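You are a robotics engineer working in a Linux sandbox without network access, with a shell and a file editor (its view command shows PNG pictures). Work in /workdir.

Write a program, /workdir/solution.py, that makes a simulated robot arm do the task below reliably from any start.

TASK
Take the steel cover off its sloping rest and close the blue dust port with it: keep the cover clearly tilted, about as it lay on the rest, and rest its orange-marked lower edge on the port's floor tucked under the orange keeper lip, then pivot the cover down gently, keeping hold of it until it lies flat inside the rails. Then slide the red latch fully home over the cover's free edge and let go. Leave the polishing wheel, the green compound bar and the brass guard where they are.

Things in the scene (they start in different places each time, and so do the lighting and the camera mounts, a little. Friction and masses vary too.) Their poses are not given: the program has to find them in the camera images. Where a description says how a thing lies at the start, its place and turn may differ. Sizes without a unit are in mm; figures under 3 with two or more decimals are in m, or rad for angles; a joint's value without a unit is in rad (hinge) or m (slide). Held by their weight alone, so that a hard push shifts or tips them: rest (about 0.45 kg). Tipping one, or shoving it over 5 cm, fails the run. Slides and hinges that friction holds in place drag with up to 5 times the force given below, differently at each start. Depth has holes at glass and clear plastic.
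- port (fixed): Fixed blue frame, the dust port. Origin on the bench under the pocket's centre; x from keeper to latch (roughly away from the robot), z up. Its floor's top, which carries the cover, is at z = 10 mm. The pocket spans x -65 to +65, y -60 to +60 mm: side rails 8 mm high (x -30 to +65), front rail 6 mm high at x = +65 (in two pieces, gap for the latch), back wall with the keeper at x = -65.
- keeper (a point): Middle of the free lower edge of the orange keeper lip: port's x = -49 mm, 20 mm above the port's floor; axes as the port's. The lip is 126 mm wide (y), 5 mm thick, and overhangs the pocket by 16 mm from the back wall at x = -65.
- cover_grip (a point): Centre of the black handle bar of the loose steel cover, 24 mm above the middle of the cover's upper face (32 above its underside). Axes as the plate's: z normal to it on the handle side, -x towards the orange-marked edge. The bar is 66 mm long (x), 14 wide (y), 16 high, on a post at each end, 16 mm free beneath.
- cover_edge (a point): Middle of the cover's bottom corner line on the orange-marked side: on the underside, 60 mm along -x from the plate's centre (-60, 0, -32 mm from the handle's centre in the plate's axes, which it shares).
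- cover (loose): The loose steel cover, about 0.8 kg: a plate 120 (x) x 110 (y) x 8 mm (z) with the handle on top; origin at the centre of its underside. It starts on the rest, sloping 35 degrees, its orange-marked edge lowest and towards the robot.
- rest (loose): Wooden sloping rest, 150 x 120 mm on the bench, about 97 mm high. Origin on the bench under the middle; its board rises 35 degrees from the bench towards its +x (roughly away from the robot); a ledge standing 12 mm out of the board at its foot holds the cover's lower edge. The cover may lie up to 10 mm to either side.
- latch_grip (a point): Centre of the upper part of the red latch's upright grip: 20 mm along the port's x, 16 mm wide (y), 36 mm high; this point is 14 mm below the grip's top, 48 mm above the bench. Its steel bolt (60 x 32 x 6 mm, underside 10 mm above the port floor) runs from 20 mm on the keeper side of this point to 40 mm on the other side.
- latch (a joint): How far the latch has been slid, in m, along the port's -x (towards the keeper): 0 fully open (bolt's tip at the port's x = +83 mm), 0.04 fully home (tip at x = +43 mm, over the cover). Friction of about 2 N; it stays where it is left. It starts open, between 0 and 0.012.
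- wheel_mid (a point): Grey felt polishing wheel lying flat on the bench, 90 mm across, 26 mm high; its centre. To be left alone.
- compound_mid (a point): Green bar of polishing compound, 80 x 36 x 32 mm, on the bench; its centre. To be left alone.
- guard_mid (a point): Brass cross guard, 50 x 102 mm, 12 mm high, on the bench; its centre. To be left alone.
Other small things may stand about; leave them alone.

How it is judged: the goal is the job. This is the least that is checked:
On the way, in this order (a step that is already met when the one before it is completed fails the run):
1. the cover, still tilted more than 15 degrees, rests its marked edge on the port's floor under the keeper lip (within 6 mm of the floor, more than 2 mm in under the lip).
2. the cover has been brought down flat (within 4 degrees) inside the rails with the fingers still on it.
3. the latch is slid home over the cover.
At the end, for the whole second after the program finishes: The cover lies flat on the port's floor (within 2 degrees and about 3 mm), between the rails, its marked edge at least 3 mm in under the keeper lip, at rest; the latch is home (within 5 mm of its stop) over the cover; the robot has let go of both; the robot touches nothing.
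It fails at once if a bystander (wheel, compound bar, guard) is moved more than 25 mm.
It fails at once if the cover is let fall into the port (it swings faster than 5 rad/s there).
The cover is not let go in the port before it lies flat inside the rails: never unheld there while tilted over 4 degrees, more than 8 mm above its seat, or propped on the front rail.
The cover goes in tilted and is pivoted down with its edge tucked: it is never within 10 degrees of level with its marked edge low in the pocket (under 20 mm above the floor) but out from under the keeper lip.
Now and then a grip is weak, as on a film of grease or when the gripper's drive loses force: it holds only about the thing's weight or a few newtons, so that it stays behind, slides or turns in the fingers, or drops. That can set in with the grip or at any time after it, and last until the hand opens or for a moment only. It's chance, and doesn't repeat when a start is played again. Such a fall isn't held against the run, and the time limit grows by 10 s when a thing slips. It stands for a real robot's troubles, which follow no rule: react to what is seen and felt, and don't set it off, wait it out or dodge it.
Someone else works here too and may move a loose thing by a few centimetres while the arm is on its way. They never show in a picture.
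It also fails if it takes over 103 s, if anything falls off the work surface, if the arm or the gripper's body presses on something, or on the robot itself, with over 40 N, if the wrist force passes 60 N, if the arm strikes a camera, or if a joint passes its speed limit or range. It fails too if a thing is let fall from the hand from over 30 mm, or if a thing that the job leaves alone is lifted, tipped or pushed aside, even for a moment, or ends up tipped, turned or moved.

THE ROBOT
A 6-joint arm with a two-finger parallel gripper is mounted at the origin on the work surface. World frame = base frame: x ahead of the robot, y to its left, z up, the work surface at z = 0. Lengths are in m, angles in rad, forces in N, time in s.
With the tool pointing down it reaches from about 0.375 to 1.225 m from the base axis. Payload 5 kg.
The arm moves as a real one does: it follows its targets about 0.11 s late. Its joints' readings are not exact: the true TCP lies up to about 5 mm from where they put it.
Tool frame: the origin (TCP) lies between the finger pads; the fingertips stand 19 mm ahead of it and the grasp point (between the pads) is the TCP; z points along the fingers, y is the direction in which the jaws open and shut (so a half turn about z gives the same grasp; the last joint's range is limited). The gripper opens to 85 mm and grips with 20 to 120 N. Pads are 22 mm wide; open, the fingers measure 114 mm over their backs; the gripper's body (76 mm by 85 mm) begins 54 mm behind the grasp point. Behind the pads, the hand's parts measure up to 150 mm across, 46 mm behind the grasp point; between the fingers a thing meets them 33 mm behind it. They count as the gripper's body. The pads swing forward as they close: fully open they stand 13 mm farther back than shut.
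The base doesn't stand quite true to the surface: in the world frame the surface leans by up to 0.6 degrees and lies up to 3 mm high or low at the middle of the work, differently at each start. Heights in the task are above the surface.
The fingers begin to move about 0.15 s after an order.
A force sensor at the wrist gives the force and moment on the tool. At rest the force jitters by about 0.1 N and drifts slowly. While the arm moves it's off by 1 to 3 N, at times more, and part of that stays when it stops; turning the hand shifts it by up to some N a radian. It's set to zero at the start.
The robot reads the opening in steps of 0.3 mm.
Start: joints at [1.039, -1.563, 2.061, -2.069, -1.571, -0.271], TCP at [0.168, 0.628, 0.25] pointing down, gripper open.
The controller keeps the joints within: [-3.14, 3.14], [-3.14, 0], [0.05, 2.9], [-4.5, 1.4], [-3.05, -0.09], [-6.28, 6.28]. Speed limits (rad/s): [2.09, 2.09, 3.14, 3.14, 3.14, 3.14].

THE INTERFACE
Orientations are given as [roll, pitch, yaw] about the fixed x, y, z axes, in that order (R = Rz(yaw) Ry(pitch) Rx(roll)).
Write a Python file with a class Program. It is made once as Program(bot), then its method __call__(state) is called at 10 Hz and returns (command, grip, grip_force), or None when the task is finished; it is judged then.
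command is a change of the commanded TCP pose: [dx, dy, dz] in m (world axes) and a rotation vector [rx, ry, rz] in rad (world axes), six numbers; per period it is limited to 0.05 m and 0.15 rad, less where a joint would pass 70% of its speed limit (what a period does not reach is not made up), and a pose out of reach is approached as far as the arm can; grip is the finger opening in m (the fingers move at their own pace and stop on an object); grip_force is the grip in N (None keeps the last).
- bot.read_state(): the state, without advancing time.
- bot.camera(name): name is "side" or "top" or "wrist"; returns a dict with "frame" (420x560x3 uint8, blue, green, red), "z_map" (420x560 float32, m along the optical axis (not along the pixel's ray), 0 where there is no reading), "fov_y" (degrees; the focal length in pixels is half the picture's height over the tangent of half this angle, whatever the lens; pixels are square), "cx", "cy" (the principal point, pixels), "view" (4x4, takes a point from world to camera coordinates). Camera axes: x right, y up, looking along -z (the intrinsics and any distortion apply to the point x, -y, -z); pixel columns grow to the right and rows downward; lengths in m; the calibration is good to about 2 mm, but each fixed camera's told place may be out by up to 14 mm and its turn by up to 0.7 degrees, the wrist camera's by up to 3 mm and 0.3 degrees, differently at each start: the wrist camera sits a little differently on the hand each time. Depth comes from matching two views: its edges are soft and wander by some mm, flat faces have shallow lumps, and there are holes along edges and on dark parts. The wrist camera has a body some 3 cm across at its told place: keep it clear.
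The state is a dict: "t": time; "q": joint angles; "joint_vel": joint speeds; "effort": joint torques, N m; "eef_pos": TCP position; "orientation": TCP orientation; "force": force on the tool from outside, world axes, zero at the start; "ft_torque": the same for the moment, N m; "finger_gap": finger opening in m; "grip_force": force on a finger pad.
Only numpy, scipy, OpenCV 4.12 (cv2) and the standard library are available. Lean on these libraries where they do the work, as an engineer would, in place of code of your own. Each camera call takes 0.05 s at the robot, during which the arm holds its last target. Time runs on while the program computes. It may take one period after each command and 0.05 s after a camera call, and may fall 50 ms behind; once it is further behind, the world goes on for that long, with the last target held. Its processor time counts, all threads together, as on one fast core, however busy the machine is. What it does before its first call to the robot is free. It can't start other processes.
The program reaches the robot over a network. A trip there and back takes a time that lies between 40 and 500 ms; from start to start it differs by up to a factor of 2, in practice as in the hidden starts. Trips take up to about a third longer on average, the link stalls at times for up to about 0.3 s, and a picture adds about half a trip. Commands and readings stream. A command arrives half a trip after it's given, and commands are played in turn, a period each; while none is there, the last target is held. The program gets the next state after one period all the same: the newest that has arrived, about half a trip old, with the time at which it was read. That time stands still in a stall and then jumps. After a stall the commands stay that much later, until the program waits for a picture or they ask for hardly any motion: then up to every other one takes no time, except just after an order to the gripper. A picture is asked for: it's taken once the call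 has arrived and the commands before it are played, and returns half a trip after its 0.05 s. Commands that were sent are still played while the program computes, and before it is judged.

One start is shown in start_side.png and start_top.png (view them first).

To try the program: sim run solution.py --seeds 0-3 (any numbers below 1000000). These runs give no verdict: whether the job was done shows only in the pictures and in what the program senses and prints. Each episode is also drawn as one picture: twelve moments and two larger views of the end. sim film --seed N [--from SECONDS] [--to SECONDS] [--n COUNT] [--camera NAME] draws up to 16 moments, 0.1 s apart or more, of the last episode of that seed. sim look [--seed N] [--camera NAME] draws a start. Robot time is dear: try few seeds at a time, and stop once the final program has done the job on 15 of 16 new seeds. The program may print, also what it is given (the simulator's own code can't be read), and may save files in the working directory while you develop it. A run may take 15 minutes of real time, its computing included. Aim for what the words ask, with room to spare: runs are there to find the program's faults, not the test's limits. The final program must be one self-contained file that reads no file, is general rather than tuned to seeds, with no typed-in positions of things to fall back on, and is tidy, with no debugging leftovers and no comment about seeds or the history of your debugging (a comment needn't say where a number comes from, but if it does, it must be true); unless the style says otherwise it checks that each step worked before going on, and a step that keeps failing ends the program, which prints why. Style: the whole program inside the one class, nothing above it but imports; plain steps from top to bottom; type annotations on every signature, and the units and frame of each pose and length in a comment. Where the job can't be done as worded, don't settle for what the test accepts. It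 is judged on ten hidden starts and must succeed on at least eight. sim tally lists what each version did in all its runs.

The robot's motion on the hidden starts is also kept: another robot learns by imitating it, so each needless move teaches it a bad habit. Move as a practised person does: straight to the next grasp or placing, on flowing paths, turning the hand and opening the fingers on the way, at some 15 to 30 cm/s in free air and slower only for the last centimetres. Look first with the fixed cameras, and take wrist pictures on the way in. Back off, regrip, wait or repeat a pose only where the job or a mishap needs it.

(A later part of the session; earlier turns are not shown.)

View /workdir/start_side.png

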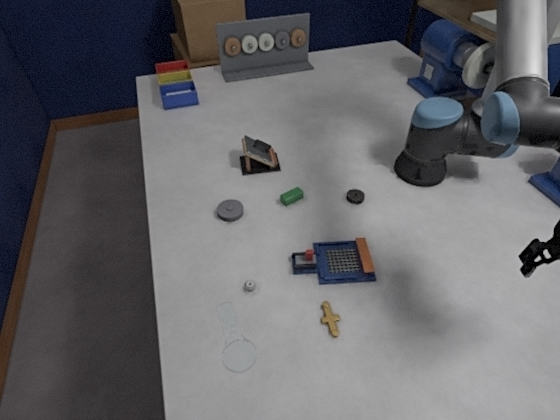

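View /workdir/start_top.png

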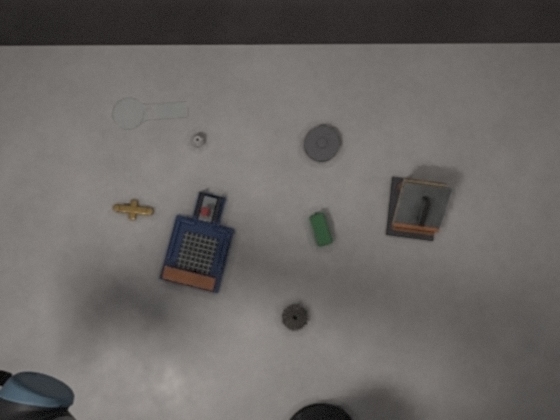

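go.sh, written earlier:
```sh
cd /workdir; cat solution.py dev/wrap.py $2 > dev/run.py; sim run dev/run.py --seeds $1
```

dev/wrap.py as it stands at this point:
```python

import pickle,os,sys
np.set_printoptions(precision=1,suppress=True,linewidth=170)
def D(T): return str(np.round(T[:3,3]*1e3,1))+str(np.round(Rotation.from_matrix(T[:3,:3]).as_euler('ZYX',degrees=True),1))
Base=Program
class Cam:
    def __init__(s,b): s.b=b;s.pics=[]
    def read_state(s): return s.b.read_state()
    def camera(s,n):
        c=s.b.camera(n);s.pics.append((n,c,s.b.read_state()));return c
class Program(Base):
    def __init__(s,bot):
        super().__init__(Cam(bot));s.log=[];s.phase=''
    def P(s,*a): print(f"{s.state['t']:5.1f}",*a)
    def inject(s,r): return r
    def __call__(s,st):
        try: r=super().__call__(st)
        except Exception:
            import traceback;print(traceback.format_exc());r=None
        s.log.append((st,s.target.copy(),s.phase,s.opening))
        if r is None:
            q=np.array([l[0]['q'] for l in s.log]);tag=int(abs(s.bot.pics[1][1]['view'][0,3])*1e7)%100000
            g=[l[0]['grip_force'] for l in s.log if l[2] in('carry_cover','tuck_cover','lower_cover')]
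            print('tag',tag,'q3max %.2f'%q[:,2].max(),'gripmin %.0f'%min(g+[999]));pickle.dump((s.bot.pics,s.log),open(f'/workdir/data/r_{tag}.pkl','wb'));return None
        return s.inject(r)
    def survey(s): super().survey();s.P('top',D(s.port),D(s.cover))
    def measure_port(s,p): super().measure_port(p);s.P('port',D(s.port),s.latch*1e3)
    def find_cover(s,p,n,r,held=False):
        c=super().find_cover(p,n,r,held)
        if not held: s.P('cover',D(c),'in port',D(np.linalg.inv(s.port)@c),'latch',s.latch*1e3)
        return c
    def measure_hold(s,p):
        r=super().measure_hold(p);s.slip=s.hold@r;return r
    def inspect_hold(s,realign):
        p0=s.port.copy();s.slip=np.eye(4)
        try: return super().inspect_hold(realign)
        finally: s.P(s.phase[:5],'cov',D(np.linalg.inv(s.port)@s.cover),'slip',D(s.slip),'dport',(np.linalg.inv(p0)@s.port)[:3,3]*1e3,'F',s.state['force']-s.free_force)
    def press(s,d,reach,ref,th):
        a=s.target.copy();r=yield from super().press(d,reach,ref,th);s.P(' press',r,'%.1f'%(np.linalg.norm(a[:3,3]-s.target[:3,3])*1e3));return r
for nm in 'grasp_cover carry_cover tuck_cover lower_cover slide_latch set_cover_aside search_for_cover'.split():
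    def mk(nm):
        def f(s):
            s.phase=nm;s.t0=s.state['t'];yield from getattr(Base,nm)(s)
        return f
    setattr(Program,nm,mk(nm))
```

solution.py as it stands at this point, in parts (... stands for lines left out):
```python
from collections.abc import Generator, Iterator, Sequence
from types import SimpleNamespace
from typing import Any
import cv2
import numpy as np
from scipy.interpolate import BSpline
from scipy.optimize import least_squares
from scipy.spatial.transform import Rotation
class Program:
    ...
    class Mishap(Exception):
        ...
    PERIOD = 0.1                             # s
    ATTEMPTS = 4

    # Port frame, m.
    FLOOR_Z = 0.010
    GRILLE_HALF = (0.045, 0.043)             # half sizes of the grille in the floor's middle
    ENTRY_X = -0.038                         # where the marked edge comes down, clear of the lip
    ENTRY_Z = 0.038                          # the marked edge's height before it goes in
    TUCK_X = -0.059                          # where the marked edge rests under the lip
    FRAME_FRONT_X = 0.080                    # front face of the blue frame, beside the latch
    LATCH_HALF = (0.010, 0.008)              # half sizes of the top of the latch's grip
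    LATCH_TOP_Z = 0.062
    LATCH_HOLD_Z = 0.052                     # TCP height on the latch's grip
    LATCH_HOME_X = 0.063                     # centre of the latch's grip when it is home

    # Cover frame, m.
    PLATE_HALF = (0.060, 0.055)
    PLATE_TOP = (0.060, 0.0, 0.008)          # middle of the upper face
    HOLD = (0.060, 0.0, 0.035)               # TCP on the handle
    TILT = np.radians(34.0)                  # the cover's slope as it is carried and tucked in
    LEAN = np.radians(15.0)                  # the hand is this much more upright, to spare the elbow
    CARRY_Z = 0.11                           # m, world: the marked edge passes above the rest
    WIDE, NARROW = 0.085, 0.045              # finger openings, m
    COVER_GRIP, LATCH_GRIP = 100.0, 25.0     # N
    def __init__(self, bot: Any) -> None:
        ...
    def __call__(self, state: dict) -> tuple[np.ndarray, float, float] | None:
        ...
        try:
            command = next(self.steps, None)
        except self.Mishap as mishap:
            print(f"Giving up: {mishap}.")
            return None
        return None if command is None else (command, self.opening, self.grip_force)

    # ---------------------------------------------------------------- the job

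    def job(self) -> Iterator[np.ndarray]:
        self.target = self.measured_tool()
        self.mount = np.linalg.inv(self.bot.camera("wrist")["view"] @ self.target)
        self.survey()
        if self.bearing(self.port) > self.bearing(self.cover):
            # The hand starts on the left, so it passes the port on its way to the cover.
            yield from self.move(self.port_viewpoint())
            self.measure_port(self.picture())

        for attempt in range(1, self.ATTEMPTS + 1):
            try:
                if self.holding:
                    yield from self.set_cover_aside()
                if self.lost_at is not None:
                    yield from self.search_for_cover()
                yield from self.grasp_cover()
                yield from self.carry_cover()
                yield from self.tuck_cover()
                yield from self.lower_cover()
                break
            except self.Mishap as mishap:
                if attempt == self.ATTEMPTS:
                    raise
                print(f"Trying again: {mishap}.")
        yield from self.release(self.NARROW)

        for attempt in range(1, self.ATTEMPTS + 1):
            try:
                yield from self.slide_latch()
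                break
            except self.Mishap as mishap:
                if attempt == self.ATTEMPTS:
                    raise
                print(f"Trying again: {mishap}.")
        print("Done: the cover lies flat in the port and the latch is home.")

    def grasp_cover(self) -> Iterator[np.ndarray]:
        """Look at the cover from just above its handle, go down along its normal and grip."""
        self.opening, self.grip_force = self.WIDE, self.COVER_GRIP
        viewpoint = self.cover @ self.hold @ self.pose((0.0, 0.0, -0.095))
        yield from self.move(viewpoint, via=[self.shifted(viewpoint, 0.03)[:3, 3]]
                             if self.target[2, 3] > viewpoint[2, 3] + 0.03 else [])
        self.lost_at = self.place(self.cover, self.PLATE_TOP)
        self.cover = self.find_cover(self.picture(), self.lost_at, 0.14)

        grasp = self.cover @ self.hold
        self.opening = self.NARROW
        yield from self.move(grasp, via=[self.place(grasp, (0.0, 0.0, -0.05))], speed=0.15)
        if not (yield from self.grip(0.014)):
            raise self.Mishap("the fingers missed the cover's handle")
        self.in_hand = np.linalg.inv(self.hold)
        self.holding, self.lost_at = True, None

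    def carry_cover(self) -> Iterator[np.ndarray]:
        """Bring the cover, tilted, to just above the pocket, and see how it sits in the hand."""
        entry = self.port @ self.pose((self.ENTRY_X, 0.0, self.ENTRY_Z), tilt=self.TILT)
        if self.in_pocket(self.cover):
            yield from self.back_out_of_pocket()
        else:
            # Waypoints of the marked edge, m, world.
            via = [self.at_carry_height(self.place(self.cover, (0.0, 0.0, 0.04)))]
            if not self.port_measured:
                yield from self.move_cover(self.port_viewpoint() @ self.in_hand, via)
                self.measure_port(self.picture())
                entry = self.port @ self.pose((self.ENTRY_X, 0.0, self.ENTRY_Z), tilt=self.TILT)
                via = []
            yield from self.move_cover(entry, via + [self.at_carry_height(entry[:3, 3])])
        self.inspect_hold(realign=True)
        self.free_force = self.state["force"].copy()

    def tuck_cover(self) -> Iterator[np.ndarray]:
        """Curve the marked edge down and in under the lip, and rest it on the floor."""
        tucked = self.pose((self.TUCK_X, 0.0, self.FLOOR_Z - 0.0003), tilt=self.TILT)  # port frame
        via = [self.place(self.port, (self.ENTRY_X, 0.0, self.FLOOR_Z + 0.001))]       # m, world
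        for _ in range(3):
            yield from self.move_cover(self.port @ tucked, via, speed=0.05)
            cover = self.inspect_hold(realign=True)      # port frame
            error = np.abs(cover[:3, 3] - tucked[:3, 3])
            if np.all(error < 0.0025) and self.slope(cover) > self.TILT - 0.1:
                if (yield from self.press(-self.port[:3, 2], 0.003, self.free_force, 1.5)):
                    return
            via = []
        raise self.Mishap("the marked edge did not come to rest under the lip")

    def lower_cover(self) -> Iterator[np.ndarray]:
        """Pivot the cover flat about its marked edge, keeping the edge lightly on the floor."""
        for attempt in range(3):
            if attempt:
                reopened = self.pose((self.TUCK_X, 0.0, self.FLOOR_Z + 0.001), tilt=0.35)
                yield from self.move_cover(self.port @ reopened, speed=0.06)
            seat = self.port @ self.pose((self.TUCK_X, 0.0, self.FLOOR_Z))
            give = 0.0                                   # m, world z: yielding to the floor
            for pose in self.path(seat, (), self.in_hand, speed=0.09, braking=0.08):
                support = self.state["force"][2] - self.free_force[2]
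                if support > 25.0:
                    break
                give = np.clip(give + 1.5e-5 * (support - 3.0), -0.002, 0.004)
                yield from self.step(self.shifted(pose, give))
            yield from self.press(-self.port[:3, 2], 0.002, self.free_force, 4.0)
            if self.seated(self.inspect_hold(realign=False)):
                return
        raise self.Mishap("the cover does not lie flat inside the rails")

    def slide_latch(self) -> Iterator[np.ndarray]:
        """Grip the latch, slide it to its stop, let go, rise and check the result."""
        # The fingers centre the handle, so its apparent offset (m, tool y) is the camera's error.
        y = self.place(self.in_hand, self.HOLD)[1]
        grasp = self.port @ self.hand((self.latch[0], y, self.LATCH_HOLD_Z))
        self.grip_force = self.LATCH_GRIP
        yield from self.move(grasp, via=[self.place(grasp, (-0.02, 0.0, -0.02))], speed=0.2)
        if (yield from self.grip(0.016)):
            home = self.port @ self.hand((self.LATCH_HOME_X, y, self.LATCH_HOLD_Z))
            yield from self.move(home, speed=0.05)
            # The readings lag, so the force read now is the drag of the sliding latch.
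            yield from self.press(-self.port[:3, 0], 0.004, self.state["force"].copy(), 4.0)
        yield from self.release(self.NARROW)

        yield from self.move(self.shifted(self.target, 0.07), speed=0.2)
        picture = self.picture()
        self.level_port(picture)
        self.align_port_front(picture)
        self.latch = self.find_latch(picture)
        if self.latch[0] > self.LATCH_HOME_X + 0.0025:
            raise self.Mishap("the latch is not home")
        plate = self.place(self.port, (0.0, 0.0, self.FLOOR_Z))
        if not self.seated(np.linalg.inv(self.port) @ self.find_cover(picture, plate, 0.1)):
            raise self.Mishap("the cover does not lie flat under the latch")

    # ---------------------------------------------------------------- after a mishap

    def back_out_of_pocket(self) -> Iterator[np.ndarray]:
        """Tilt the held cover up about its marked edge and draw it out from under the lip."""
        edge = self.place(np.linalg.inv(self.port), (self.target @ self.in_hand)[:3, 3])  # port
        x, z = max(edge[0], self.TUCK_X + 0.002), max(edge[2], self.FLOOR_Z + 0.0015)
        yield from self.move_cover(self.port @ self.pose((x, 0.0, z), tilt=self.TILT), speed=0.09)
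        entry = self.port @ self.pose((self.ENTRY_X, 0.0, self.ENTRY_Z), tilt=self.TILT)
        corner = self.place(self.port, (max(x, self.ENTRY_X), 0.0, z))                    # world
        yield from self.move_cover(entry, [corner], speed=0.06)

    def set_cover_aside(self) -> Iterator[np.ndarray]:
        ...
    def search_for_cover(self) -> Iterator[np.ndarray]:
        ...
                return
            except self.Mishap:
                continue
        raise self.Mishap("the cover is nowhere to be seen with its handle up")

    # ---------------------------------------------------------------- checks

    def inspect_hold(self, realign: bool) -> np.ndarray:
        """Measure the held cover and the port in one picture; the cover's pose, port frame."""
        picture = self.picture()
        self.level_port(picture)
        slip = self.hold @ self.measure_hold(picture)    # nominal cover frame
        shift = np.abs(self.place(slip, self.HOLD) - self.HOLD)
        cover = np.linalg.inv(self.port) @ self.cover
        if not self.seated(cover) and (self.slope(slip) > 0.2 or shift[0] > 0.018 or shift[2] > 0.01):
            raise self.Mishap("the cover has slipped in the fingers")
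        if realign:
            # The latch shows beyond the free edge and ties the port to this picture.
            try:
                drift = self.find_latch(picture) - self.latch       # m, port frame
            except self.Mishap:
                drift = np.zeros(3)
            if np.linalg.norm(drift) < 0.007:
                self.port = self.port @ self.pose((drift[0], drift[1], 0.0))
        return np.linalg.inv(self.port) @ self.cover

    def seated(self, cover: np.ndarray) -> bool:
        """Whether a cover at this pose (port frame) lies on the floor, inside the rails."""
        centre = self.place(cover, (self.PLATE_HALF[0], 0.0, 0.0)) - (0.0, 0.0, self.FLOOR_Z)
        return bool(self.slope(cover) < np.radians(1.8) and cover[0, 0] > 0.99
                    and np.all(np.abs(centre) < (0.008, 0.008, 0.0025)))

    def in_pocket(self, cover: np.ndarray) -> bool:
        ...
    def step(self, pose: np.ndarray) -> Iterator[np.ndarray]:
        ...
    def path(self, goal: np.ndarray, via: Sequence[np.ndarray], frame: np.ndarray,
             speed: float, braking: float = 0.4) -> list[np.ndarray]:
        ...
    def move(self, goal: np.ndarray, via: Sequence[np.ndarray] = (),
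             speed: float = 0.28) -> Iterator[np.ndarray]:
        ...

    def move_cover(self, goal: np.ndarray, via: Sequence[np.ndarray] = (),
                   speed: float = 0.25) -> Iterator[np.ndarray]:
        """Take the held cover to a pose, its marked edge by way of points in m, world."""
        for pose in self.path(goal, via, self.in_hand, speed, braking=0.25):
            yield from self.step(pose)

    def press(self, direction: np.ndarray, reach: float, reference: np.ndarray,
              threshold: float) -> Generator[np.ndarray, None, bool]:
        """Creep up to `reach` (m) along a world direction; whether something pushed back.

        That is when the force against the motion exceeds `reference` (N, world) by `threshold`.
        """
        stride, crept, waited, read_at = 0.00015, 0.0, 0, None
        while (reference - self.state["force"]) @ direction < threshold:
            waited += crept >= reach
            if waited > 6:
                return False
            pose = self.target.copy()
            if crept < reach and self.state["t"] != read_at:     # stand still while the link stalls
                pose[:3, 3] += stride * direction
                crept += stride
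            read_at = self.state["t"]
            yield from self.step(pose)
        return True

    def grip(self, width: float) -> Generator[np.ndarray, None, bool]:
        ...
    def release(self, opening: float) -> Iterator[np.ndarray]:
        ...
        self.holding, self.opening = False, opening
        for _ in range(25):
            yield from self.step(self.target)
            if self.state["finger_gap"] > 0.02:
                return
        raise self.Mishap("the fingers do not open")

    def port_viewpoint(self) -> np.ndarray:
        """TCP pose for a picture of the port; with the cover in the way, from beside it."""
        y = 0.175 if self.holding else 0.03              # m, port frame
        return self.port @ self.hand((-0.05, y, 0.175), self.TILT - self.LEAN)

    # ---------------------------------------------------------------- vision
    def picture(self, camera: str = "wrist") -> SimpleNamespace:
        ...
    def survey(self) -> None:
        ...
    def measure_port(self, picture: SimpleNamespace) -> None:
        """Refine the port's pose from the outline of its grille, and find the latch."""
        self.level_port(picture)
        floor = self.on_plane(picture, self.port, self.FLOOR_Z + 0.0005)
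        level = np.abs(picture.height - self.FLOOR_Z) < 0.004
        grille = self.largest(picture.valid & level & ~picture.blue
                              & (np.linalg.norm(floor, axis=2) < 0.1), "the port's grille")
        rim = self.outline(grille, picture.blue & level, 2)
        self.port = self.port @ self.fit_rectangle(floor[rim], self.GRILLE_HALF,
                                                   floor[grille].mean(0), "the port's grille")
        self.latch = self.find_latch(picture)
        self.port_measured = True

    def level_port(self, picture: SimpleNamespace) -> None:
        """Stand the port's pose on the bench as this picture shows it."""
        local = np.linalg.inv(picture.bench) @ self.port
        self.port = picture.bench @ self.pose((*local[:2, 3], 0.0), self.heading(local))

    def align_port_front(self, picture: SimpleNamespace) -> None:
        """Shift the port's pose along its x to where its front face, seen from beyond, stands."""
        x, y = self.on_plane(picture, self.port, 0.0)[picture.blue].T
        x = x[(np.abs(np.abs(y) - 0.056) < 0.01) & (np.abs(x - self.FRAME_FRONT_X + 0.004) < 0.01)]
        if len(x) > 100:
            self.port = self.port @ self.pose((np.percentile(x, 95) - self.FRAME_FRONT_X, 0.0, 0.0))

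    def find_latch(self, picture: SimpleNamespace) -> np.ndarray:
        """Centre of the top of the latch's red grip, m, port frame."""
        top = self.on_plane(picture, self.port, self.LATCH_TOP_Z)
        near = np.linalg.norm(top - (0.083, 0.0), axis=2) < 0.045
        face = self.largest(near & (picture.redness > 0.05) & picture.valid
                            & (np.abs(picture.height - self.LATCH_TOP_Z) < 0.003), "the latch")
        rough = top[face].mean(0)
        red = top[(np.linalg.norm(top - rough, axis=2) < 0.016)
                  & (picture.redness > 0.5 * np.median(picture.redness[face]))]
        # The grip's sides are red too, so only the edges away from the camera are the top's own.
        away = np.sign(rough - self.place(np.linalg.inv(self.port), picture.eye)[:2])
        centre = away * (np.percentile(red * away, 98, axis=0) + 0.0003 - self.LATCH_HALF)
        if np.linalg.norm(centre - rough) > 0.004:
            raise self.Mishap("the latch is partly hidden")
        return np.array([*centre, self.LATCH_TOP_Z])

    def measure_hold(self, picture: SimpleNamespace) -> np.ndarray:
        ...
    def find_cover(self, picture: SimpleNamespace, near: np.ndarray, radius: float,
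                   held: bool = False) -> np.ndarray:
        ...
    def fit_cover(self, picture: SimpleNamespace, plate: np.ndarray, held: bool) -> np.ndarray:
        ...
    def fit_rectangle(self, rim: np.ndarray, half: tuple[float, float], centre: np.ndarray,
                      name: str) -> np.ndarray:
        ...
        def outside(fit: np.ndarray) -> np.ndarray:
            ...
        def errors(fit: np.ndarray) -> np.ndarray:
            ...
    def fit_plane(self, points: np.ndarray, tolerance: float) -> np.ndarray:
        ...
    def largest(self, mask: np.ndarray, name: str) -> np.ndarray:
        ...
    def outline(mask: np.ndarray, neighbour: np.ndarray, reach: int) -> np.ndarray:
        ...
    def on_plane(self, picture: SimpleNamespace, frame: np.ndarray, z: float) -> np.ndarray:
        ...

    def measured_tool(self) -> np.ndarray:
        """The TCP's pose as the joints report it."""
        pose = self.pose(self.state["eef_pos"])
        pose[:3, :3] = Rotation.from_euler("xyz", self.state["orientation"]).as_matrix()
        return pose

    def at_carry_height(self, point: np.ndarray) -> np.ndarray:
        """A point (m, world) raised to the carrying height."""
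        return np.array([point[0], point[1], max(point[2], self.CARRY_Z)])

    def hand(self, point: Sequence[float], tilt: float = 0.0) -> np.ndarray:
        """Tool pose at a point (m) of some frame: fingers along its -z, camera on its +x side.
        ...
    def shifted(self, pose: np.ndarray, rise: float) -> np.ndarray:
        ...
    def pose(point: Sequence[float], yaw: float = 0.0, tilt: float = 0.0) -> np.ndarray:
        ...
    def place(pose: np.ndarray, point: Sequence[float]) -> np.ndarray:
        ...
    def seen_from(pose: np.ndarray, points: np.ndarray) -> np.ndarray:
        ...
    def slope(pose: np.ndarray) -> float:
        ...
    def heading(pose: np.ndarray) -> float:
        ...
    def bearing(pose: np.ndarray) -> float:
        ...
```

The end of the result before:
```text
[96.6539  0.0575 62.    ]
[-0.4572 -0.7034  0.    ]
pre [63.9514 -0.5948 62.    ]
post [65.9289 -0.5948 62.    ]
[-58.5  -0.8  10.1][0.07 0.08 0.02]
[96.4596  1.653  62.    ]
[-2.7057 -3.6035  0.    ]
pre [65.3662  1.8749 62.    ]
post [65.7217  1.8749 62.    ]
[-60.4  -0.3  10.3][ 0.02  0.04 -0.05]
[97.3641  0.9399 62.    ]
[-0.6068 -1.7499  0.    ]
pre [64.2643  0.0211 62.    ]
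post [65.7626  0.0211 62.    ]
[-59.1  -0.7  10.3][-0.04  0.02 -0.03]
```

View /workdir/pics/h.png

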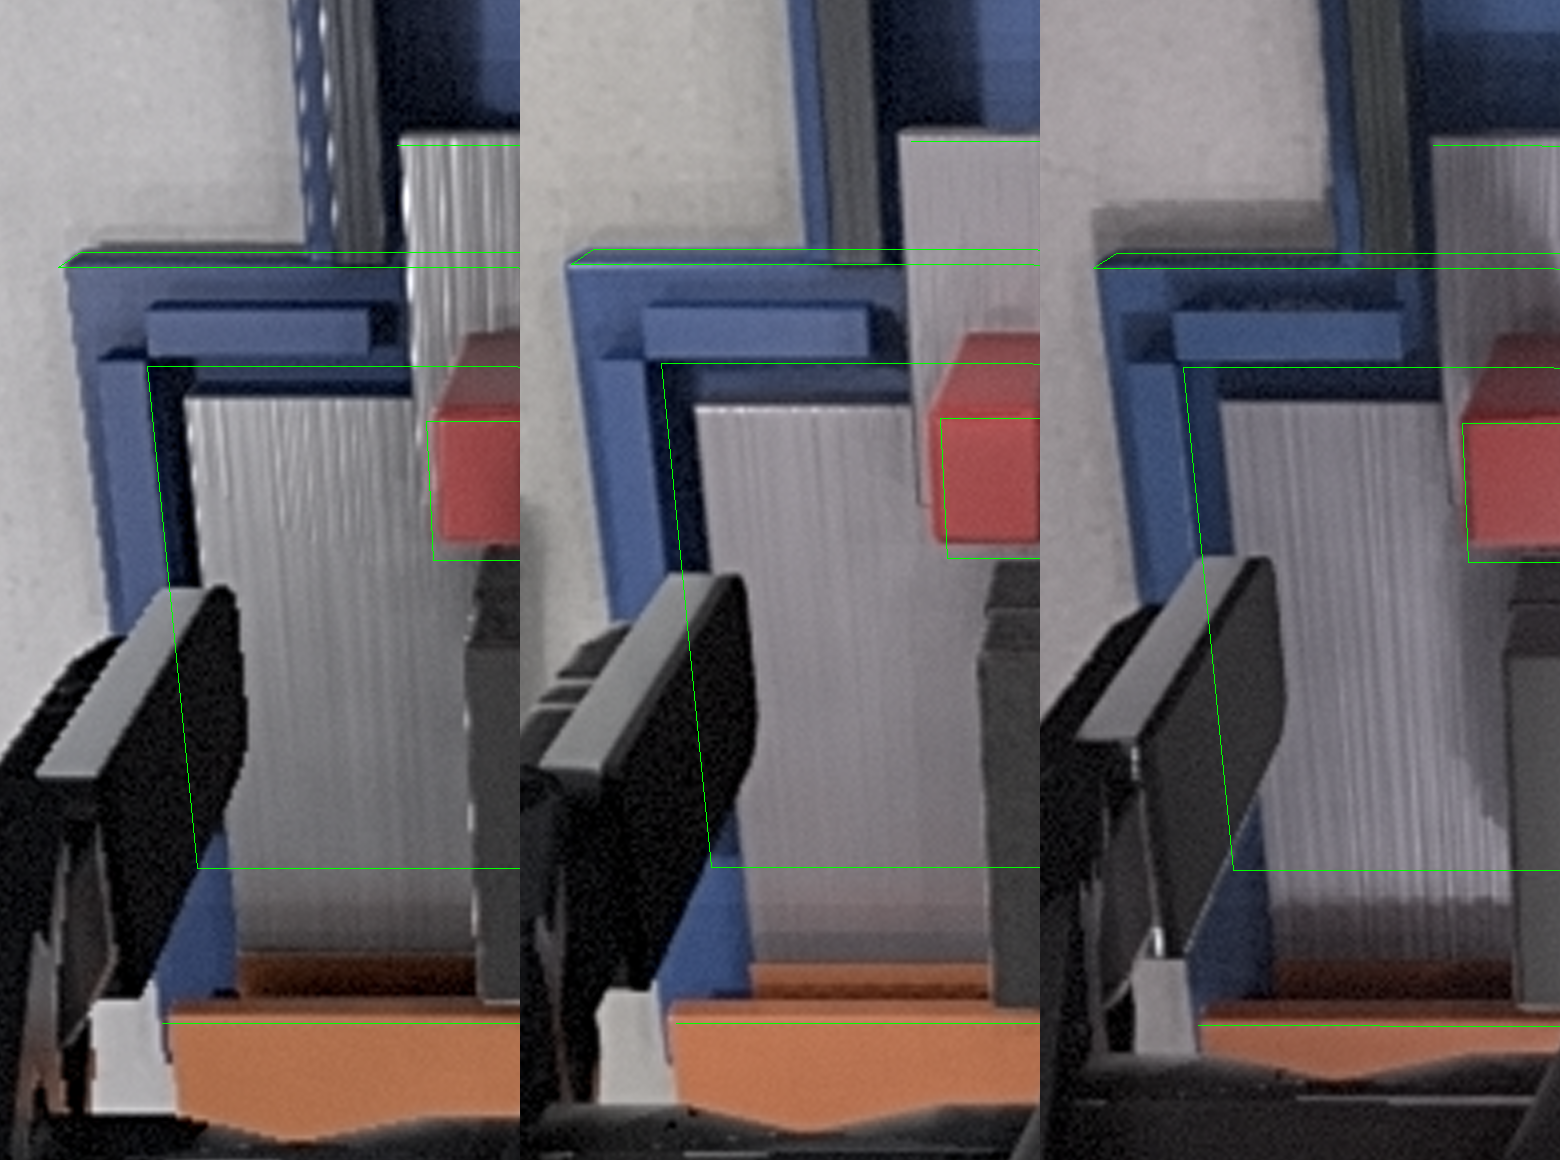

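```bash
cd /workdir; cat > dev/ed.py <<'E'
s=open('/workdir/solution.py').read()
def R(a,b,n=1):
    global s
    assert s.count(a)>=1,a
    assert n==0 or s.count(a)==n,(a,s.count(a))
    s=s.replace(a,b)
def between(a,b,new):
    global s
    i=s.index(a);j=s.index(b,i);s=s[:i]+new+s[j:]
def save(): open('/workdir/solution.py','w').write(s)
E
python3 - <<'E'
exec(open('dev/ed.py').read())
R("FRAME_FRONT_X = 0.080 ","FRAME_FRONT_X = 0.079 ")
R("LATCH_HALF = (0.010, 0.008)              # half sizes of the top of the latch's grip","LATCH_HALF = (0.009, 0.007)              # half sizes of the grip's top, less its bevel")
R(" + 0.0003 - self.LATCH_HALF"," - self.LATCH_HALF")
R("np.percentile(x, 95)","np.percentile(x, 97)")
R("if np.linalg.norm(centre - rough) > 0.004:","if np.linalg.norm(centre - rough) > 0.004 or face[:3].any() or face[:, -3:].any():")
R("self.LATCH_HOME_X + 0.0025","self.LATCH_HOME_X + 0.003")
R('''            yield from self.move(self.port_viewpoint())
            self.measure_port(self.picture())
''','''            yield from self.look_at_port()
''')
R("yield from self.slide_latch()","yield from self.slide_latch(0.0 if attempt == 1 else 0.003)")
R('''    def slide_latch(self) -> Iterator[np.ndarray]:
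        """Grip the latch, slide it to its stop, let go, rise and check the result."""''','''    def slide_latch(self, caution: float) -> Iterator[np.ndarray]:
        """Grip the latch, slide it to its stop, let go, rise and check the result.

        The hand slows to a creep `caution` (m) before the place where the stop should be.
        """''')
R("self.hand((self.LATCH_HOME_X, y,","self.hand((self.LATCH_HOME_X + caution, y,")
R('self.press(-self.port[:3, 0], 0.004, self.state["force"].copy(), 4.0)','self.press(-self.port[:3, 0], caution + 0.002, self.state["force"], 3.0)')
R("stride, crept, waited, read_at = 0.00015,","stride, crept, waited, read_at = 0.00012,")
R("self.FLOOR_Z - 0.0003","self.FLOOR_Z + 0.0005")
R("self.FLOOR_Z + 0.001))]       #","self.FLOOR_Z + 0.002))]       #")
R("give + 1.5e-5 * (support - 3.0)","give + 2e-5 * min(support - 4.0, 6.0)")
R("0.002, self.free_force, 4.0)","0.002, self.free_force, 5.0)")
R('''    def grasp_cover(''','''    def look_at_port(self, via: Sequence[np.ndarray] = ()) -> Iterator[np.ndarray]:
        """Pass by the port and measure it; a held cover's edge goes by `via` (m, world)."""
        y = 0.165 if self.holding else 0.03              # m, port frame: the cover blocks the view
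        for z in (0.185, 0.21, 0.24):                    # m, port frame
            viewpoint = self.port @ self.hand((-0.035, y, z), self.TILT - self.LEAN)
            if self.holding:
                yield from self.move_cover(viewpoint @ self.in_hand, via)
            else:
                yield from self.move(viewpoint)
            try:
                self.measure_port(self.picture())
                return
            except self.Mishap as mishap:
                print(f"Looking again: {mishap}.")
                via = ()
        raise self.Mishap("the port cannot be measured")

    def grasp_cover(''')
between("    def port_viewpoint","    # ------------","")
between("    def carry_cover","    def tuck_cover",'''    def carry_cover(self) -> Iterator[np.ndarray]:
        """Bring the cover, tilted, to just above the pocket, and see how it sits in the hand."""
        if self.in_pocket(self.cover):
            yield from self.back_out_of_pocket()
        else:
            via = [self.at_carry_height(self.place(self.cover, (0.0, 0.0, 0.04)))]     # m, world
            if not self.port_measured:
                yield from self.look_at_port(via)
                via = []
            entry = self.entry_pose()
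            yield from self.move_cover(entry, via + [self.at_carry_height(entry[:3, 3])])
        picture = self.picture()
        self.inspect_hold(picture)
        self.align_port_by_latch(picture)
        self.free_force = self.state["force"].copy()

''')
R("self.inspect_hold(realign=True)      #","self.inspect_hold(self.picture())    #")
R("self.inspect_hold(realign=False)","self.inspect_hold(self.picture())")
R('''        entry = self.port @ self.pose((self.ENTRY_X, 0.0, self.ENTRY_Z), tilt=self.TILT)
        corner''','''        corner''')
R("self.move_cover(entry, [corner]","self.move_cover(self.entry_pose(), [corner]")
R('''    def inspect_hold(self, realign: bool) -> np.ndarray:
        """Measure the held cover and the port in one picture; the cover's pose, port frame."""
        picture = self.picture()
''','''    def inspect_hold(self, picture: SimpleNamespace) -> np.ndarray:
        """Measure the held cover and check that it has not slipped far; its pose, port frame."""
''')
between("        if realign:","    def seated","        return cover\n\n")
R('''    def align_port_front''','''    def align_port_by_latch(self, picture: SimpleNamespace) -> None:
        """Shift the port's pose to where the latch, seen beyond the held cover, puts it."""
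        try:
            drift = self.find_latch(picture) - self.latch            # m, port frame
        except self.Mishap:
            return
        if np.linalg.norm(drift) < 0.008:
            self.port = self.port @ self.pose(drift)

    def align_port_front''')
R('''    def at_carry_height''','''    def entry_pose(self) -> np.ndarray:
        """The cover's pose just above the pocket."""
        return self.port @ self.pose((self.ENTRY_X, 0.0, self.ENTRY_Z), tilt=self.TILT)

    def at_carry_height''')
save()
w=open('dev/wrap.py').read()
w=w.replace("def f(s):","def f(s,*a):").replace("getattr(Base,nm)(s)","getattr(Base,nm)(s,*a)")
w=w.replace("    def press(","    def align_port_by_latch(s,p):\n        p0=s.port.copy();super().align_port_by_latch(p);s.P(' drift',(np.linalg.inv(p0)@s.port)[:3,3]*1e3)\n    def press(")
w=w.replace("if l[2] in('carry_cover','tuck_cover','lower_cover')]","if l[2] in('carry_cover','tuck_cover','lower_cover') and l[3]==0]")
open('dev/wrap.py','w').write(w)
E
bash dev/go.sh 2-5
```

```text
seed 2: ran (27.05 s, 0.38 s of it while the program computed)
  peaks (forces smoothed over 0.04 s; joint_speed as a share of its limit): {'wrist_N': 27.81, 'joint_speed': 0.38}
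  printed:
      0.8 top [575.5 281.    0. ][-15.1   0.    0. ] [ 410.2 -254.2   26.4][-10.3 -34.   -0. ]
      4.4 port [567.3 281.5   2.5][-13.7  -0.4   0.3] [97.9 -0.6 62. ]
      7.7 cover [ 399.3 -265.6   25.2][ -8.  -35.   -0.5] in port [ -33.3 -571.1   26.1][  5.9 -34.5  -0.8] latch [97.9 -0.6 62. ]
     13.3 carry cov [-39.2  -1.2  36.4][  0.  -33.8   0. ] slip [-1.  -0.8 -0.8][0.  0.1 0. ] dport [ 0.  -0.  -0.3] F [-1.6 -0.3 -8.9]
     13.3  drift [-1.1  0.6  0. ]
     14.7 tuck_ cov [-58.6   0.3  11.1][ -0.  -33.9   0. ] slip [-1.3 -0.8 -0.7][0.  0.2 0. ] dport [-0.   0.  -0.1] F [ 1.4 -0.5  5.7]
     14.7  press True 0.0
     17.9  press True 0.7
     18.5 lower cov [-60.6   0.1  10. ][ 0.1  0.  -0. ] slip [-3.1 -0.9 -0.6][0.1 0.3 0.2] dport [ 0.   0.  -0.1] F [-3.2 -1.2 18. ]
     23.5  press True 2.0
     25.5 cover [506.7 294.9  11.5][-13.4  -0.3   0.3] in port [-60.5  -1.8  10.2][ 0.3  0.2 -0. ] latch [63.9 -1.  62. ]
    Done: the cover lies flat in the port and the latch is home.
    tag 76728 q3max 2.64 gripmin 98
seed 3: ran (25.06 s, 0.39 s of it while the program computed)
  peaks (forces smoothed over 0.04 s; joint_speed as a share of its limit): {'wrist_N': 23.0, 'joint_speed': 0.31}
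  printed:
      0.8 top [ 549.2 -115.1    0. ][5.8 0.  0. ] [519.9 180.8  27.3][-36.7 -34.    0. ]
      4.9 cover [523.5 188.7  28.8][-34.7 -35.4   0.8] in port [  4.9 304.8  28.8][-40.5 -35.4   0.8] latch [0. 0. 0.]
      9.0 port [ 555.2 -113.     2.5][ 3.4 -0.9 -0.2] [97.2  0.8 62. ]
     11.1 carry cov [-39.2  -0.2  38.1][ -0.1 -34.    0.2] slip [-1.  -0.6 -0.7][ 0. -0. -0.] dport [-0.  -0.  -1.8] F [ 0.3 -0.9 -8.1]
     11.1  drift [-2.6 -2.  -0. ]
     12.7 tuck_ cov [-58.7  -0.5  11.2][  0.1 -33.9  -0. ] slip [-1.2 -0.7 -0.4][0.1 0.2 0. ] dport [-0.   0.  -0.2] F [1.1 0.1 6.3]
     12.7  press True 0.0
     16.2  press True 1.0
     16.7 lower cov [-60.4   0.4  10.1][-0.1 -0.  -0. ] slip [-2.8 -0.2 -0.5][-0.1  0.1  0.5] dport [ 0.   0.  -1.1] F [-3.6  1.5 18.9]
     21.6  press True 2.0
     23.5 cover [ 492.2 -119.4    9.3][ 3.3 -0.8 -0.1] in port [-61.4  -0.6  10.2][-0.1  0.  -0. ] latch [63.5  1.2 62. ]
    Done: the cover lies flat in the port and the latch is home.
    tag 12819 q3max 2.60 gripmin 98
seed 4: ran (26.16 s, 0.41 s of it while the program computed)
  peaks (forces smoothed over 0.04 s; joint_speed as a share of its limit): {'wrist_N': 26.81, 'joint_speed': 0.39}
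  printed:
      0.9 top [549.2 144.2   0. ][-16.4   0.    0. ] [ 418.1 -196.5   27.4][ -6.3 -34.    0. ]
      4.9 port [561.4 141.3   4.1][-13.8  -0.1  -0.3] [97.9  0.1 62. ]
      7.5 cover [ 431.5 -203.8   31.7][ -5.6 -34.6  -1. ] in port [ -43.6 -366.3   25.8][  8.  -34.5  -0.6] latch [97.9  0.1 62. ]
     12.3 carry cov [-38.1  -0.8  37.4][  0.2 -33.9   0. ] slip [ 0.3 -0.6 -0.9][0.1 0.  0.1] dport [ 0.  -0.  -0.5] F [ 0.2  3.  -8.3]
     12.3  drift [-0.5 -0.2  0. ]
     14.0 tuck_ cov [-58.4   0.2  11.3][ -0.1 -33.9   0. ] slip [ 0.  -0.5 -0.6][0.1 0.2 0.1] dport [-0.   0.  -0.1] F [ 1.8 -0.4  8.1]
     14.0  press True 0.0
     17.5  press True 1.1
     18.1 lower cov [-60.8  -0.3  10.3][0.3 0.  0. ] slip [-1.6 -0.9 -0.6][0.4 0.2 0.5] dport [ 0.   0.  -1.6] F [-1.9 -0.2 15.4]
     22.6  press True 1.7
     24.6 cover [501.5 154.1  12.5][-13.8   0.   -0.2] in port [-60.3  -1.7  10.4][ 0.1  0.1 -0. ] latch [63.6 -0.5 62. ]
    Done: the cover lies flat in the port and the latch is home.
    tag 28899 q3max 2.64 gripmin 97
seed 5: ran (26.73 s, 0.25 s of it while the program computed)
  peaks (forces smoothed over 0.04 s; joint_speed as a share of its limit): {'wrist_N': 21.88, 'joint_speed': 0.29}
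  printed:
      1.1 top [ 490.7 -283.6    0. ][-5.1  0.   0. ] [561.4 131.7  27.5][-28. -34.  -0.]
      5.4 cover [568.5 129.9  29.2][-27.6 -35.1   0.5] in port [ 40.6 418.8  29.2][-22.5 -35.1   0.5] latch [0. 0. 0.]
      9.9 port [ 499.8 -293.3    0.8][-7.1 -0.3 -0. ] [97.2  1.1 62. ]
     12.2 carry cov [-39.1  -0.8  38.7][ -0.1 -33.9   0.2] slip [-1.  -1.3 -0.7][0.  0.1 0. ] dport [-0.  -0.  -2.6] F [ 1.  -0.8 -8.3]
     12.2  drift [-2.5 -1.6  0. ]
     13.8 tuck_ cov [-58.8  -0.3  11.2][  0.  -33.9  -0. ] slip [-1.2 -1.3 -0.5][ 0.   0.3 -0. ] dport [-0.  -0.  -0.2] F [2.9 0.7 4.7]
     13.8  press True 0.0
     17.3  press True 1.1
     17.9 lower cov [-60.6  -0.2  10.1][ 0.1  0.  -0.1] slip [-3.1 -1.2 -0.5][0.1 0.2 0.3] dport [ 0.   0.  -2.3] F [-0.2  2.  17. ]
     23.2  press True 2.0
     25.1 cover [ 437.7 -288.2    6.8][-6.9 -0.2  0. ] in port [-60.7  -1.   10.3][ 0.2  0.1 -0. ] latch [63.5  0.9 62. ]
    Done: the cover lies flat in the port and the latch is home.
    tag 88502 q3max 2.58 gripmin 97
seed 2 drawn, picture: /workdir/pics/film_20_2.png
seed 3 drawn, picture: /workdir/pics/film_20_3.png
seed 4 drawn, picture: /workdir/pics/film_20_4.png
seed 5 drawn, picture: /workdir/pics/film_20_5.png
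4 run
```

View /workdir/pics/film_20_5.png

```bash
cd /workdir; bash dev/go.sh 10-17 | grep -v -E "drawn|press True" | cut -c1-150
```

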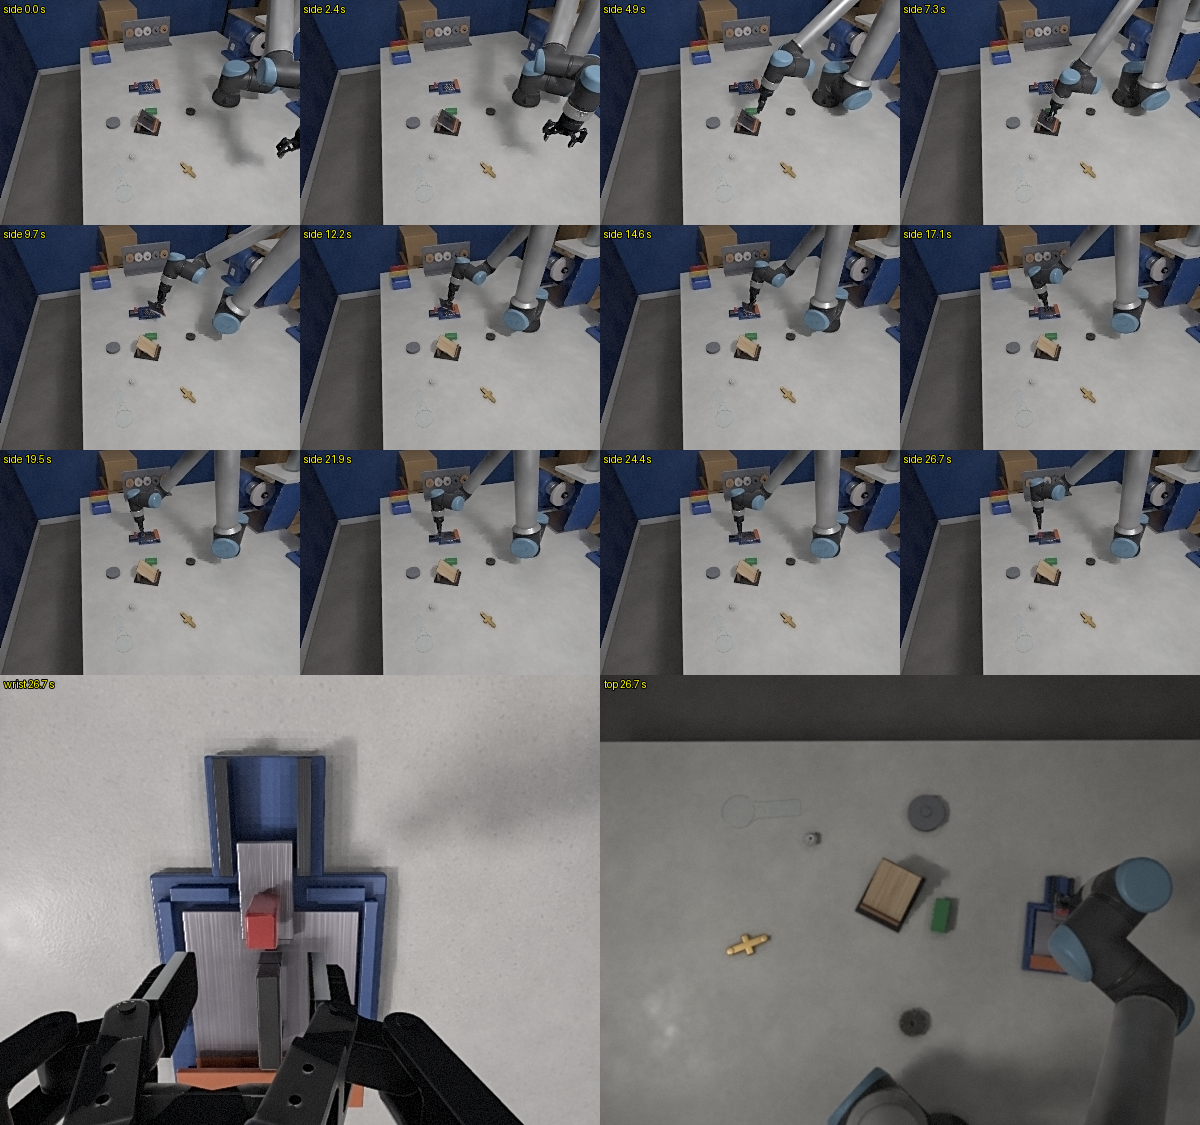

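```text
seed 10: ran (27.18 s, 0.28 s of it while the program computed)
  peaks (forces smoothed over 0.04 s; joint_speed as a share of its limit): {'wrist_N': 20.07, 'joint_speed': 0.35}
  printed:
      0.9 top [478.8 106.5   0. ][-11.8   0.    0. ] [ 527.  -302.6   25.6][ -4.7 -34.    0. ]
      4.7 port [482.6 106.1   3.8][-11.5  -0.    0.1] [95.4  0.  62. ]
      7.6 cover [ 533.3 -307.3   27.9][ -4.  -34.7  -0.4] in port [ 132.  -395.    24.5][  7.5 -34.7  -0.5] latch [95.4  0.  62. ]
     12.8 carry cov [-38.9   1.3  37.3][ -0.  -33.8   0.1] slip [-0.6  1.4 -0.6][0.  0.1 0. ] dport [ 0.  -0.  -0.7] F [ 1.7  0.8 -7. ]
     12.8  drift [-0.3 -0.   0. ]
     14.4 tuck_ cov [-58.6   0.1  11. ][ -0.  -33.9   0. ] slip [-0.8  1.4 -0.5][-0.   0.3  0. ] dport [ 0.   0.  -0.1] F [ 1.  -0.1  5. ]
     18.2 lower cov [-60.5   0.5  10. ][-0. -0.  0.] slip [-2.8  1.8 -0.4][-0.   0.3  0.4] dport [-0.   0.  -0.5] F [-4.6  0.3 22.6]
     25.7 cover [422.8 117.   12.7][-11.3   0.    0. ] in port [-60.3  -1.2  10.2][ 0.2  0.  -0.2] latch [62.8 -0.9 62. ]
    Done: the cover lies flat in the port and the latch is home.
    tag 98674 q3max 2.70 gripmin 98
seed 11: ran (26.84 s, 0.41 s of it while the program computed)
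  peaks (forces smoothed over 0.04 s; joint_speed as a share of its limit): {'wrist_N': 19.0, 'joint_speed': 0.32}
  printed:
      0.8 top [427.  173.2   0. ][-14.8   0.    0. ] [ 554.7 -225.2   26.1][-36.4 -34.    0. ]
      4.5 port [443.9 170.8  -0.9][-15.7  -0.7  -0.4] [94.  -0.4 62. ]
      7.3 cover [ 570.4 -229.9   27. ][-35.9 -35.5  -0.7] in port [ 230.8 -351.4   22.7][-20.3 -34.7  -0.5] latch [94.  -0.4 62. ]
     12.4 carry cov [-39.   -1.8  37.5][  0.3 -33.8  -0.1] slip [-0.8 -1.5 -0.8][0.2 0.1 0. ] dport [ 0.  -0.  -1.1] F [-1.6  1.6 -8.4]
     12.4  drift [-0.7  0.5  0. ]
     14.0 tuck_ cov [-58.5   0.2  11.2][ -0.  -33.9  -0. ] slip [-0.9 -1.6 -0.6][ 0.2  0.3 -0. ] dport [-0.   0.  -0.1] F [ 1.  -0.3  5.9]
     17.8 lower cov [-60.4   0.2  10.2][-0.  0.  0.] slip [-2.7 -1.6 -0.6][0.2 0.3 0.3] dport [ 0.   0.  -0.3] F [-2.3 -0.6 20.9]
     23.4  press False 2.0
     25.3 cover [384.4 186.9   7.4][-16.1  -0.6  -0.6] in port [-60.6  -1.2  10.5][-0.4  0.1 -0.2] latch [63.  -1.2 62. ]
    Done: the cover lies flat in the port and the latch is home.
    tag 93715 q3max 2.71 gripmin 98
seed 12: ran (42.06 s, 0.68 s of it while the program computed)
  peaks (forces smoothed over 0.04 s; joint_speed as a share of its limit): {'wrist_N': 12.43, 'joint_speed': 0.34}
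  printed:
      0.6 top [ 437.1 -188.7    0. ][-10.7   0.    0. ] [407.2 303.4  27.3][  4.9 -34.    0. ]
      3.8 cover [410.8 295.2  31.4][  4.5 -35.6  -0.4] in port [-115.9  470.5   31.4][ 15.2 -35.6  -0.4] latch [0. 0. 0.]
    Looking again: the port's grille does not show its shape.
    Looking again: the port's grille does not show its shape.
    Looking again: the port's grille does not show its shape.
    Trying again: the port cannot be measured.
     16.5 cover [416.8  84.    3.1][-10.9  -0.7  -0. ] in port [-70.6 264.1  -2.7][-0.2  0.   0.5] latch [0. 0. 0.]
    Looking again: the port's grille does not show its shape.
    Looking again: the port's grille does not show its shape.
    Looking again: the port's grille does not show its shape.
    Trying again: the port cannot be measured.
     28.6 cover [417.3  84.    3.1][-10.8  -0.8  -0. ] in port [-70.1 264.2  -2.7][-0.1  0.   0.5] latch [0. 0. 0.]
    Trying again: the cover has slipped out of the fingers.
     32.8 cover [414.5  83.4   5.7][-10.9  -0.7  -0.4] in port [-72.8 263.1  -0. ][-0.2  0.1  0.1] latch [0. 0. 0.]
     34.6 cover [417.2  83.2   3.3][-11.1  -0.7  -0.1] in port [-70.1 263.4  -2.5][-0.4  0.1  0.4] latch [0. 0. 0.]
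    Looking again: the port's grille does not show its shape.
    Looking again: the port's grille does not show its shape.
    Looking again: the port's grille does not show its shape.
    Giving up: the port cannot be measured.
    tag 22773 q3max 2.66 gripmin 0
seed 13: ran (22.84 s, 0.43 s of it while the program computed)
  peaks (forces smoothed over 0.04 s; joint_speed as a share of its limit): {'wrist_N': 18.87, 'joint_speed': 0.29}
  printed:
      0.6 top [ 534.  -273.7    0. ][-3.3  0.   0. ] [533.1 298.1  27.3][-13.4 -34.   -0. ]
      4.0 cover [526.3 287.   31.7][-10.2 -35.   -0.1] in port [-39.7 559.3  31.7][ -6.9 -35.   -0.1] latch [0. 0. 0.]
      8.4 port [ 525.7 -297.1    5.5][-7.6 -0.2 -0.5] [102.4   0.1  62. ]
     10.5 carry cov [-39.9  -1.4  39. ][ -0.1 -33.9   0.2] slip [-1.5 -2.  -0.3][ 0.   0.1 -0.1] dport [-0.  -0.  -2.7] F [ 1.   1.7 -9.2]
     10.5  drift [-3.1 -0.5 -0. ]
     11.9 tuck_ cov [-58.5  -0.6  11.2][  0.1 -33.9  -0.1] slip [-1.7 -2.  -0. ][ 0.1  0.3 -0. ] dport [-0.   0.  -0.1] F [2.9 0.3 8.1]
     15.7 lower cov [-60.8   0.2  10. ][0. 0. 0.] slip [-3.5 -1.8 -0.1][0.1 0.3 0.4] dport [ 0.   0.  -0.8] F [-0.   1.5 13.9]
     21.4 cover [ 462.4 -290.6   12. ][-7.2 -0.1 -0.4] in port [-60.7  -1.5  10.1][ 0.5  0.1 -0. ] latch [64.5  0.2 62. ]
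    Done: the cover lies flat in the port and the latch is home.
    tag 8354 q3max 2.54 gripmin 97
seed 14: ran (22.31 s, 0.17 s of it while the program computed)
  peaks (forces smoothed over 0.04 s; joint_speed as a share of its limit): {'wrist_N': 19.26, 'joint_speed': 0.26}
  printed:
      0.6 top [ 462.2 -121.3    0. ][9.4 0.  0. ] [608.2 251.6  25.9][ 32. -34.   0.]
      3.8 cover [618.5 240.   29.2][ 32.1 -35.3  -0.9] in port [213.2 330.9  29.2][ 22.7 -35.3  -0.9] latch [0. 0. 0.]
      8.1 port [ 468.5 -134.6    4.8][12.8 -0.6 -0.7] [95.3  0.7 62. ]
     10.0 carry cov [-39.1  -0.6  39.1][ -0.  -34.1   0.2] slip [-1.  -1.1 -0.4][ 0.1 -0.   0.1] dport [-0.  -0.  -2.3] F [ 0.   0.4 -6.6]
     10.0  drift [-2.8 -0.9  0. ]
     11.4 tuck_ cov [-58.6  -0.7  11.1][  0.1 -33.8  -0.1] slip [-1.3 -1.1 -0.1][0.1 0.3 0.1] dport [-0.   0.  -0.2] F [1.4 0.5 8.7]
     14.8 lower cov [-60.5   0.2  10. ][-0.  0. -0.] slip [-2.6 -1.  -0.3][0.  0.1 0.4] dport [-0.  -0.   0.1] F [-2.6  1.6 15.9]
     20.8 cover [ 407.3 -150.4   11.9][13.  -0.5 -0.5] in port [-61.   -1.1  10.1][0.2 0.  0. ] latch [64.4  0.7 62. ]
    Done: the cover lies flat in the port and the latch is home.
    tag 95020 q3max 2.71 gripmin 76
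seed 15: ran (24.68 s, 0.32 s of it while the program computed)
  peaks (forces smoothed over 0.04 s; joint_speed as a share of its limit): {'wrist_N': 21.81, 'joint_speed': 0.36}
  printed:
      0.7 top [444.5 175.4   0. ][-14.5   0.    0. ] [ 562.5 -276.5   26.8][  0.6 -34.    0. ]
      4.2 port [450.  170.2   2. ][-15.1  -0.2   0.5] [96.4 -0.  62. ]
      7.2 cover [ 565.9 -286.6   25.4][  1.5 -34.9  -0.3] in port [ 231.4 -410.4   26.2][ 16.9 -34.6  -0.9] latch [96.4 -0.  62. ]
     12.4 carry cov [-40.7   2.1  35.1][ -0.1 -31.8   0.1] slip [-3.   2.4 -1.2][-0.1  2.1  0. ] dport [ 0.  -0.  -0.3] F [ 0.6 -1.7 -7.9]
     12.4  drift [-0.7 -0.1  0. ]
     13.7 tuck_ cov [-58.4   0.1  11.1][  0.1 -33.8  -0. ] slip [-3.2  2.3 -0.9][0.  2.4 0.1] dport [-0.  0. -0.] F [ 1.2 -0.6  7. ]
     17.5 lower cov [-60.3   0.2  10. ][ 0. -0.  0.] slip [-4.6  2.4 -0.8][0.1 2.4 0.4] dport [ 0.   0.  -1.4] F [-3.9 -0.7 20.1]
     23.2 cover [390.7 186.   10.9][-15.1  -0.1   0.5] in port [-60.9  -0.1  10.2][ 0.   0.1 -0. ] latch [64.2 -0.8 62. ]
    Done: the cover lies flat in the port and the latch is home.
    tag 30575 q3max 2.72 gripmin 98
seed 16: ran (23.05 s, 0.25 s of it while the program computed)
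  peaks (forces smoothed over 0.04 s; joint_speed as a share of its limit): {'wrist_N': 26.45, 'joint_speed': 0.32}
  printed:
      0.7 top [ 539.2 -183.2    0. ][-5.8  0.   0. ] [391.  220.1  26.9][ 30.9 -34.    0. ]
      3.7 cover [402.4 229.7  33.1][ 31.1 -34.9  -0.9] in port [-177.6  397.    33.1][ 36.8 -34.9  -0.9] latch [0. 0. 0.]
    Looking again: the port's grille does not show its shape.
      9.3 port [ 550.  -179.3    9.7][-4.7 -0.3 -0.8] [102.2   0.6  62. ]
     11.3 carry cov [-38.7   0.2  38.6][ -0.1 -33.9   0.1] slip [-0.5 -0.1 -0.9][ 0.   0.  -0.1] dport [-0.  -0.  -2.2] F [-1.6  1.8 -8. ]
     11.3  drift [-2.5 -0.5  0. ]
     12.8 tuck_ cov [-58.2  -0.2  11.3][ -0. -34.  -0.] slip [-0.8  0.  -0.7][-0.   0.2 -0.1] dport [-0.  -0.  -0.2] F [8.  1.6 4.7]
     16.2 lower cov [-61.3  -0.1  10. ][ 0.2 -0.   0. ] slip [-2.6 -0.1 -0.9][0.2 0.1 0.3] dport [ 0.   0.  -0.1] F [-3.2  1.5 14.3]
     21.5 cover [ 486.4 -175.3   17.1][-4.7 -0.2 -0.7] in port [-62.8  -0.8  10.1][-0.  0. -0.] latch [63.9  0.8 62. ]
    Done: the cover lies flat in the port and the latch is home.
    tag 3128 q3max 2.67 gripmin 98
seed 17: ran (30.18 s, 0.28 s of it while the program computed)
  peaks (forces smoothed over 0.04 s; joint_speed as a share of its limit): {'wrist_N': 17.14, 'joint_speed': 0.42}
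  printed:
      0.7 top [480.  238.2   0. ][-3.4  0.   0. ] [ 422.6 -105.9   25.9][ 18.3 -34.    0. ]
      3.9 port [499.  227.8   7.1][-4.3 -0.6  0.3] [101.9  -0.1  62. ]
      6.3 cover [ 441.9 -122.6   30.6][ 18.7 -35.1  -0.5] in port [ -30.2 -353.6   25.4][ 23.  -34.5  -0.5] latch [101.9  -0.1  62. ]
    Trying again: the cover has slipped out of the fingers.
     10.4 cover [ 439.1 -116.6   30.5][ 16.7 -35.1  -0.2] in port [ -33.4 -347.8   25.3][ 21.1 -34.5  -0.3] latch [101.9  -0.1  62. ]
     12.1 cover [ 438.4 -116.3   30.3][ 16.8 -35.1  -0.5] in port [ -34.2 -347.6   25.1][ 21.2 -34.5  -0.5] latch [101.9  -0.1  62. ]
     16.7 carry cov [-38.5  -0.1  37.4][ -0.1 -33.9   0. ] slip [-0.1  0.2 -0.7][-0.1 -0.  -0.1] dport [ 0.  -0.  -0.7] F [ 1.7 -0.7 -8. ]
     16.7  drift [-0.5  0.2 -0. ]
     18.1 tuck_ cov [-58.3   0.1  11.1][  0.  -33.9  -0. ] slip [-0.3  0.1 -0.5][-0.   0.2 -0.1] dport [ 0. -0.  0.] F [ 1.5 -0.2  7.6]
     22.4 lower cov [-60.9   0.2  10. ][ 0. -0.  0.] slip [-2.2  0.2 -0.5][-0.   0.2  0.1] dport [ 0.   0.  -2.3] F [-4.2 -0.8 18.4]
     28.7 cover [437.8 232.4  14.4][-4.4 -0.5  0.3] in port [-61.3  -0.3  10.2][-0.1  0.1 -0. ] latch [63.5 -0.9 62. ]
    Done: the cover lies flat in the port and the latch is home.
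    tag 12043 q3max 2.67 gripmin 33
8 run
```

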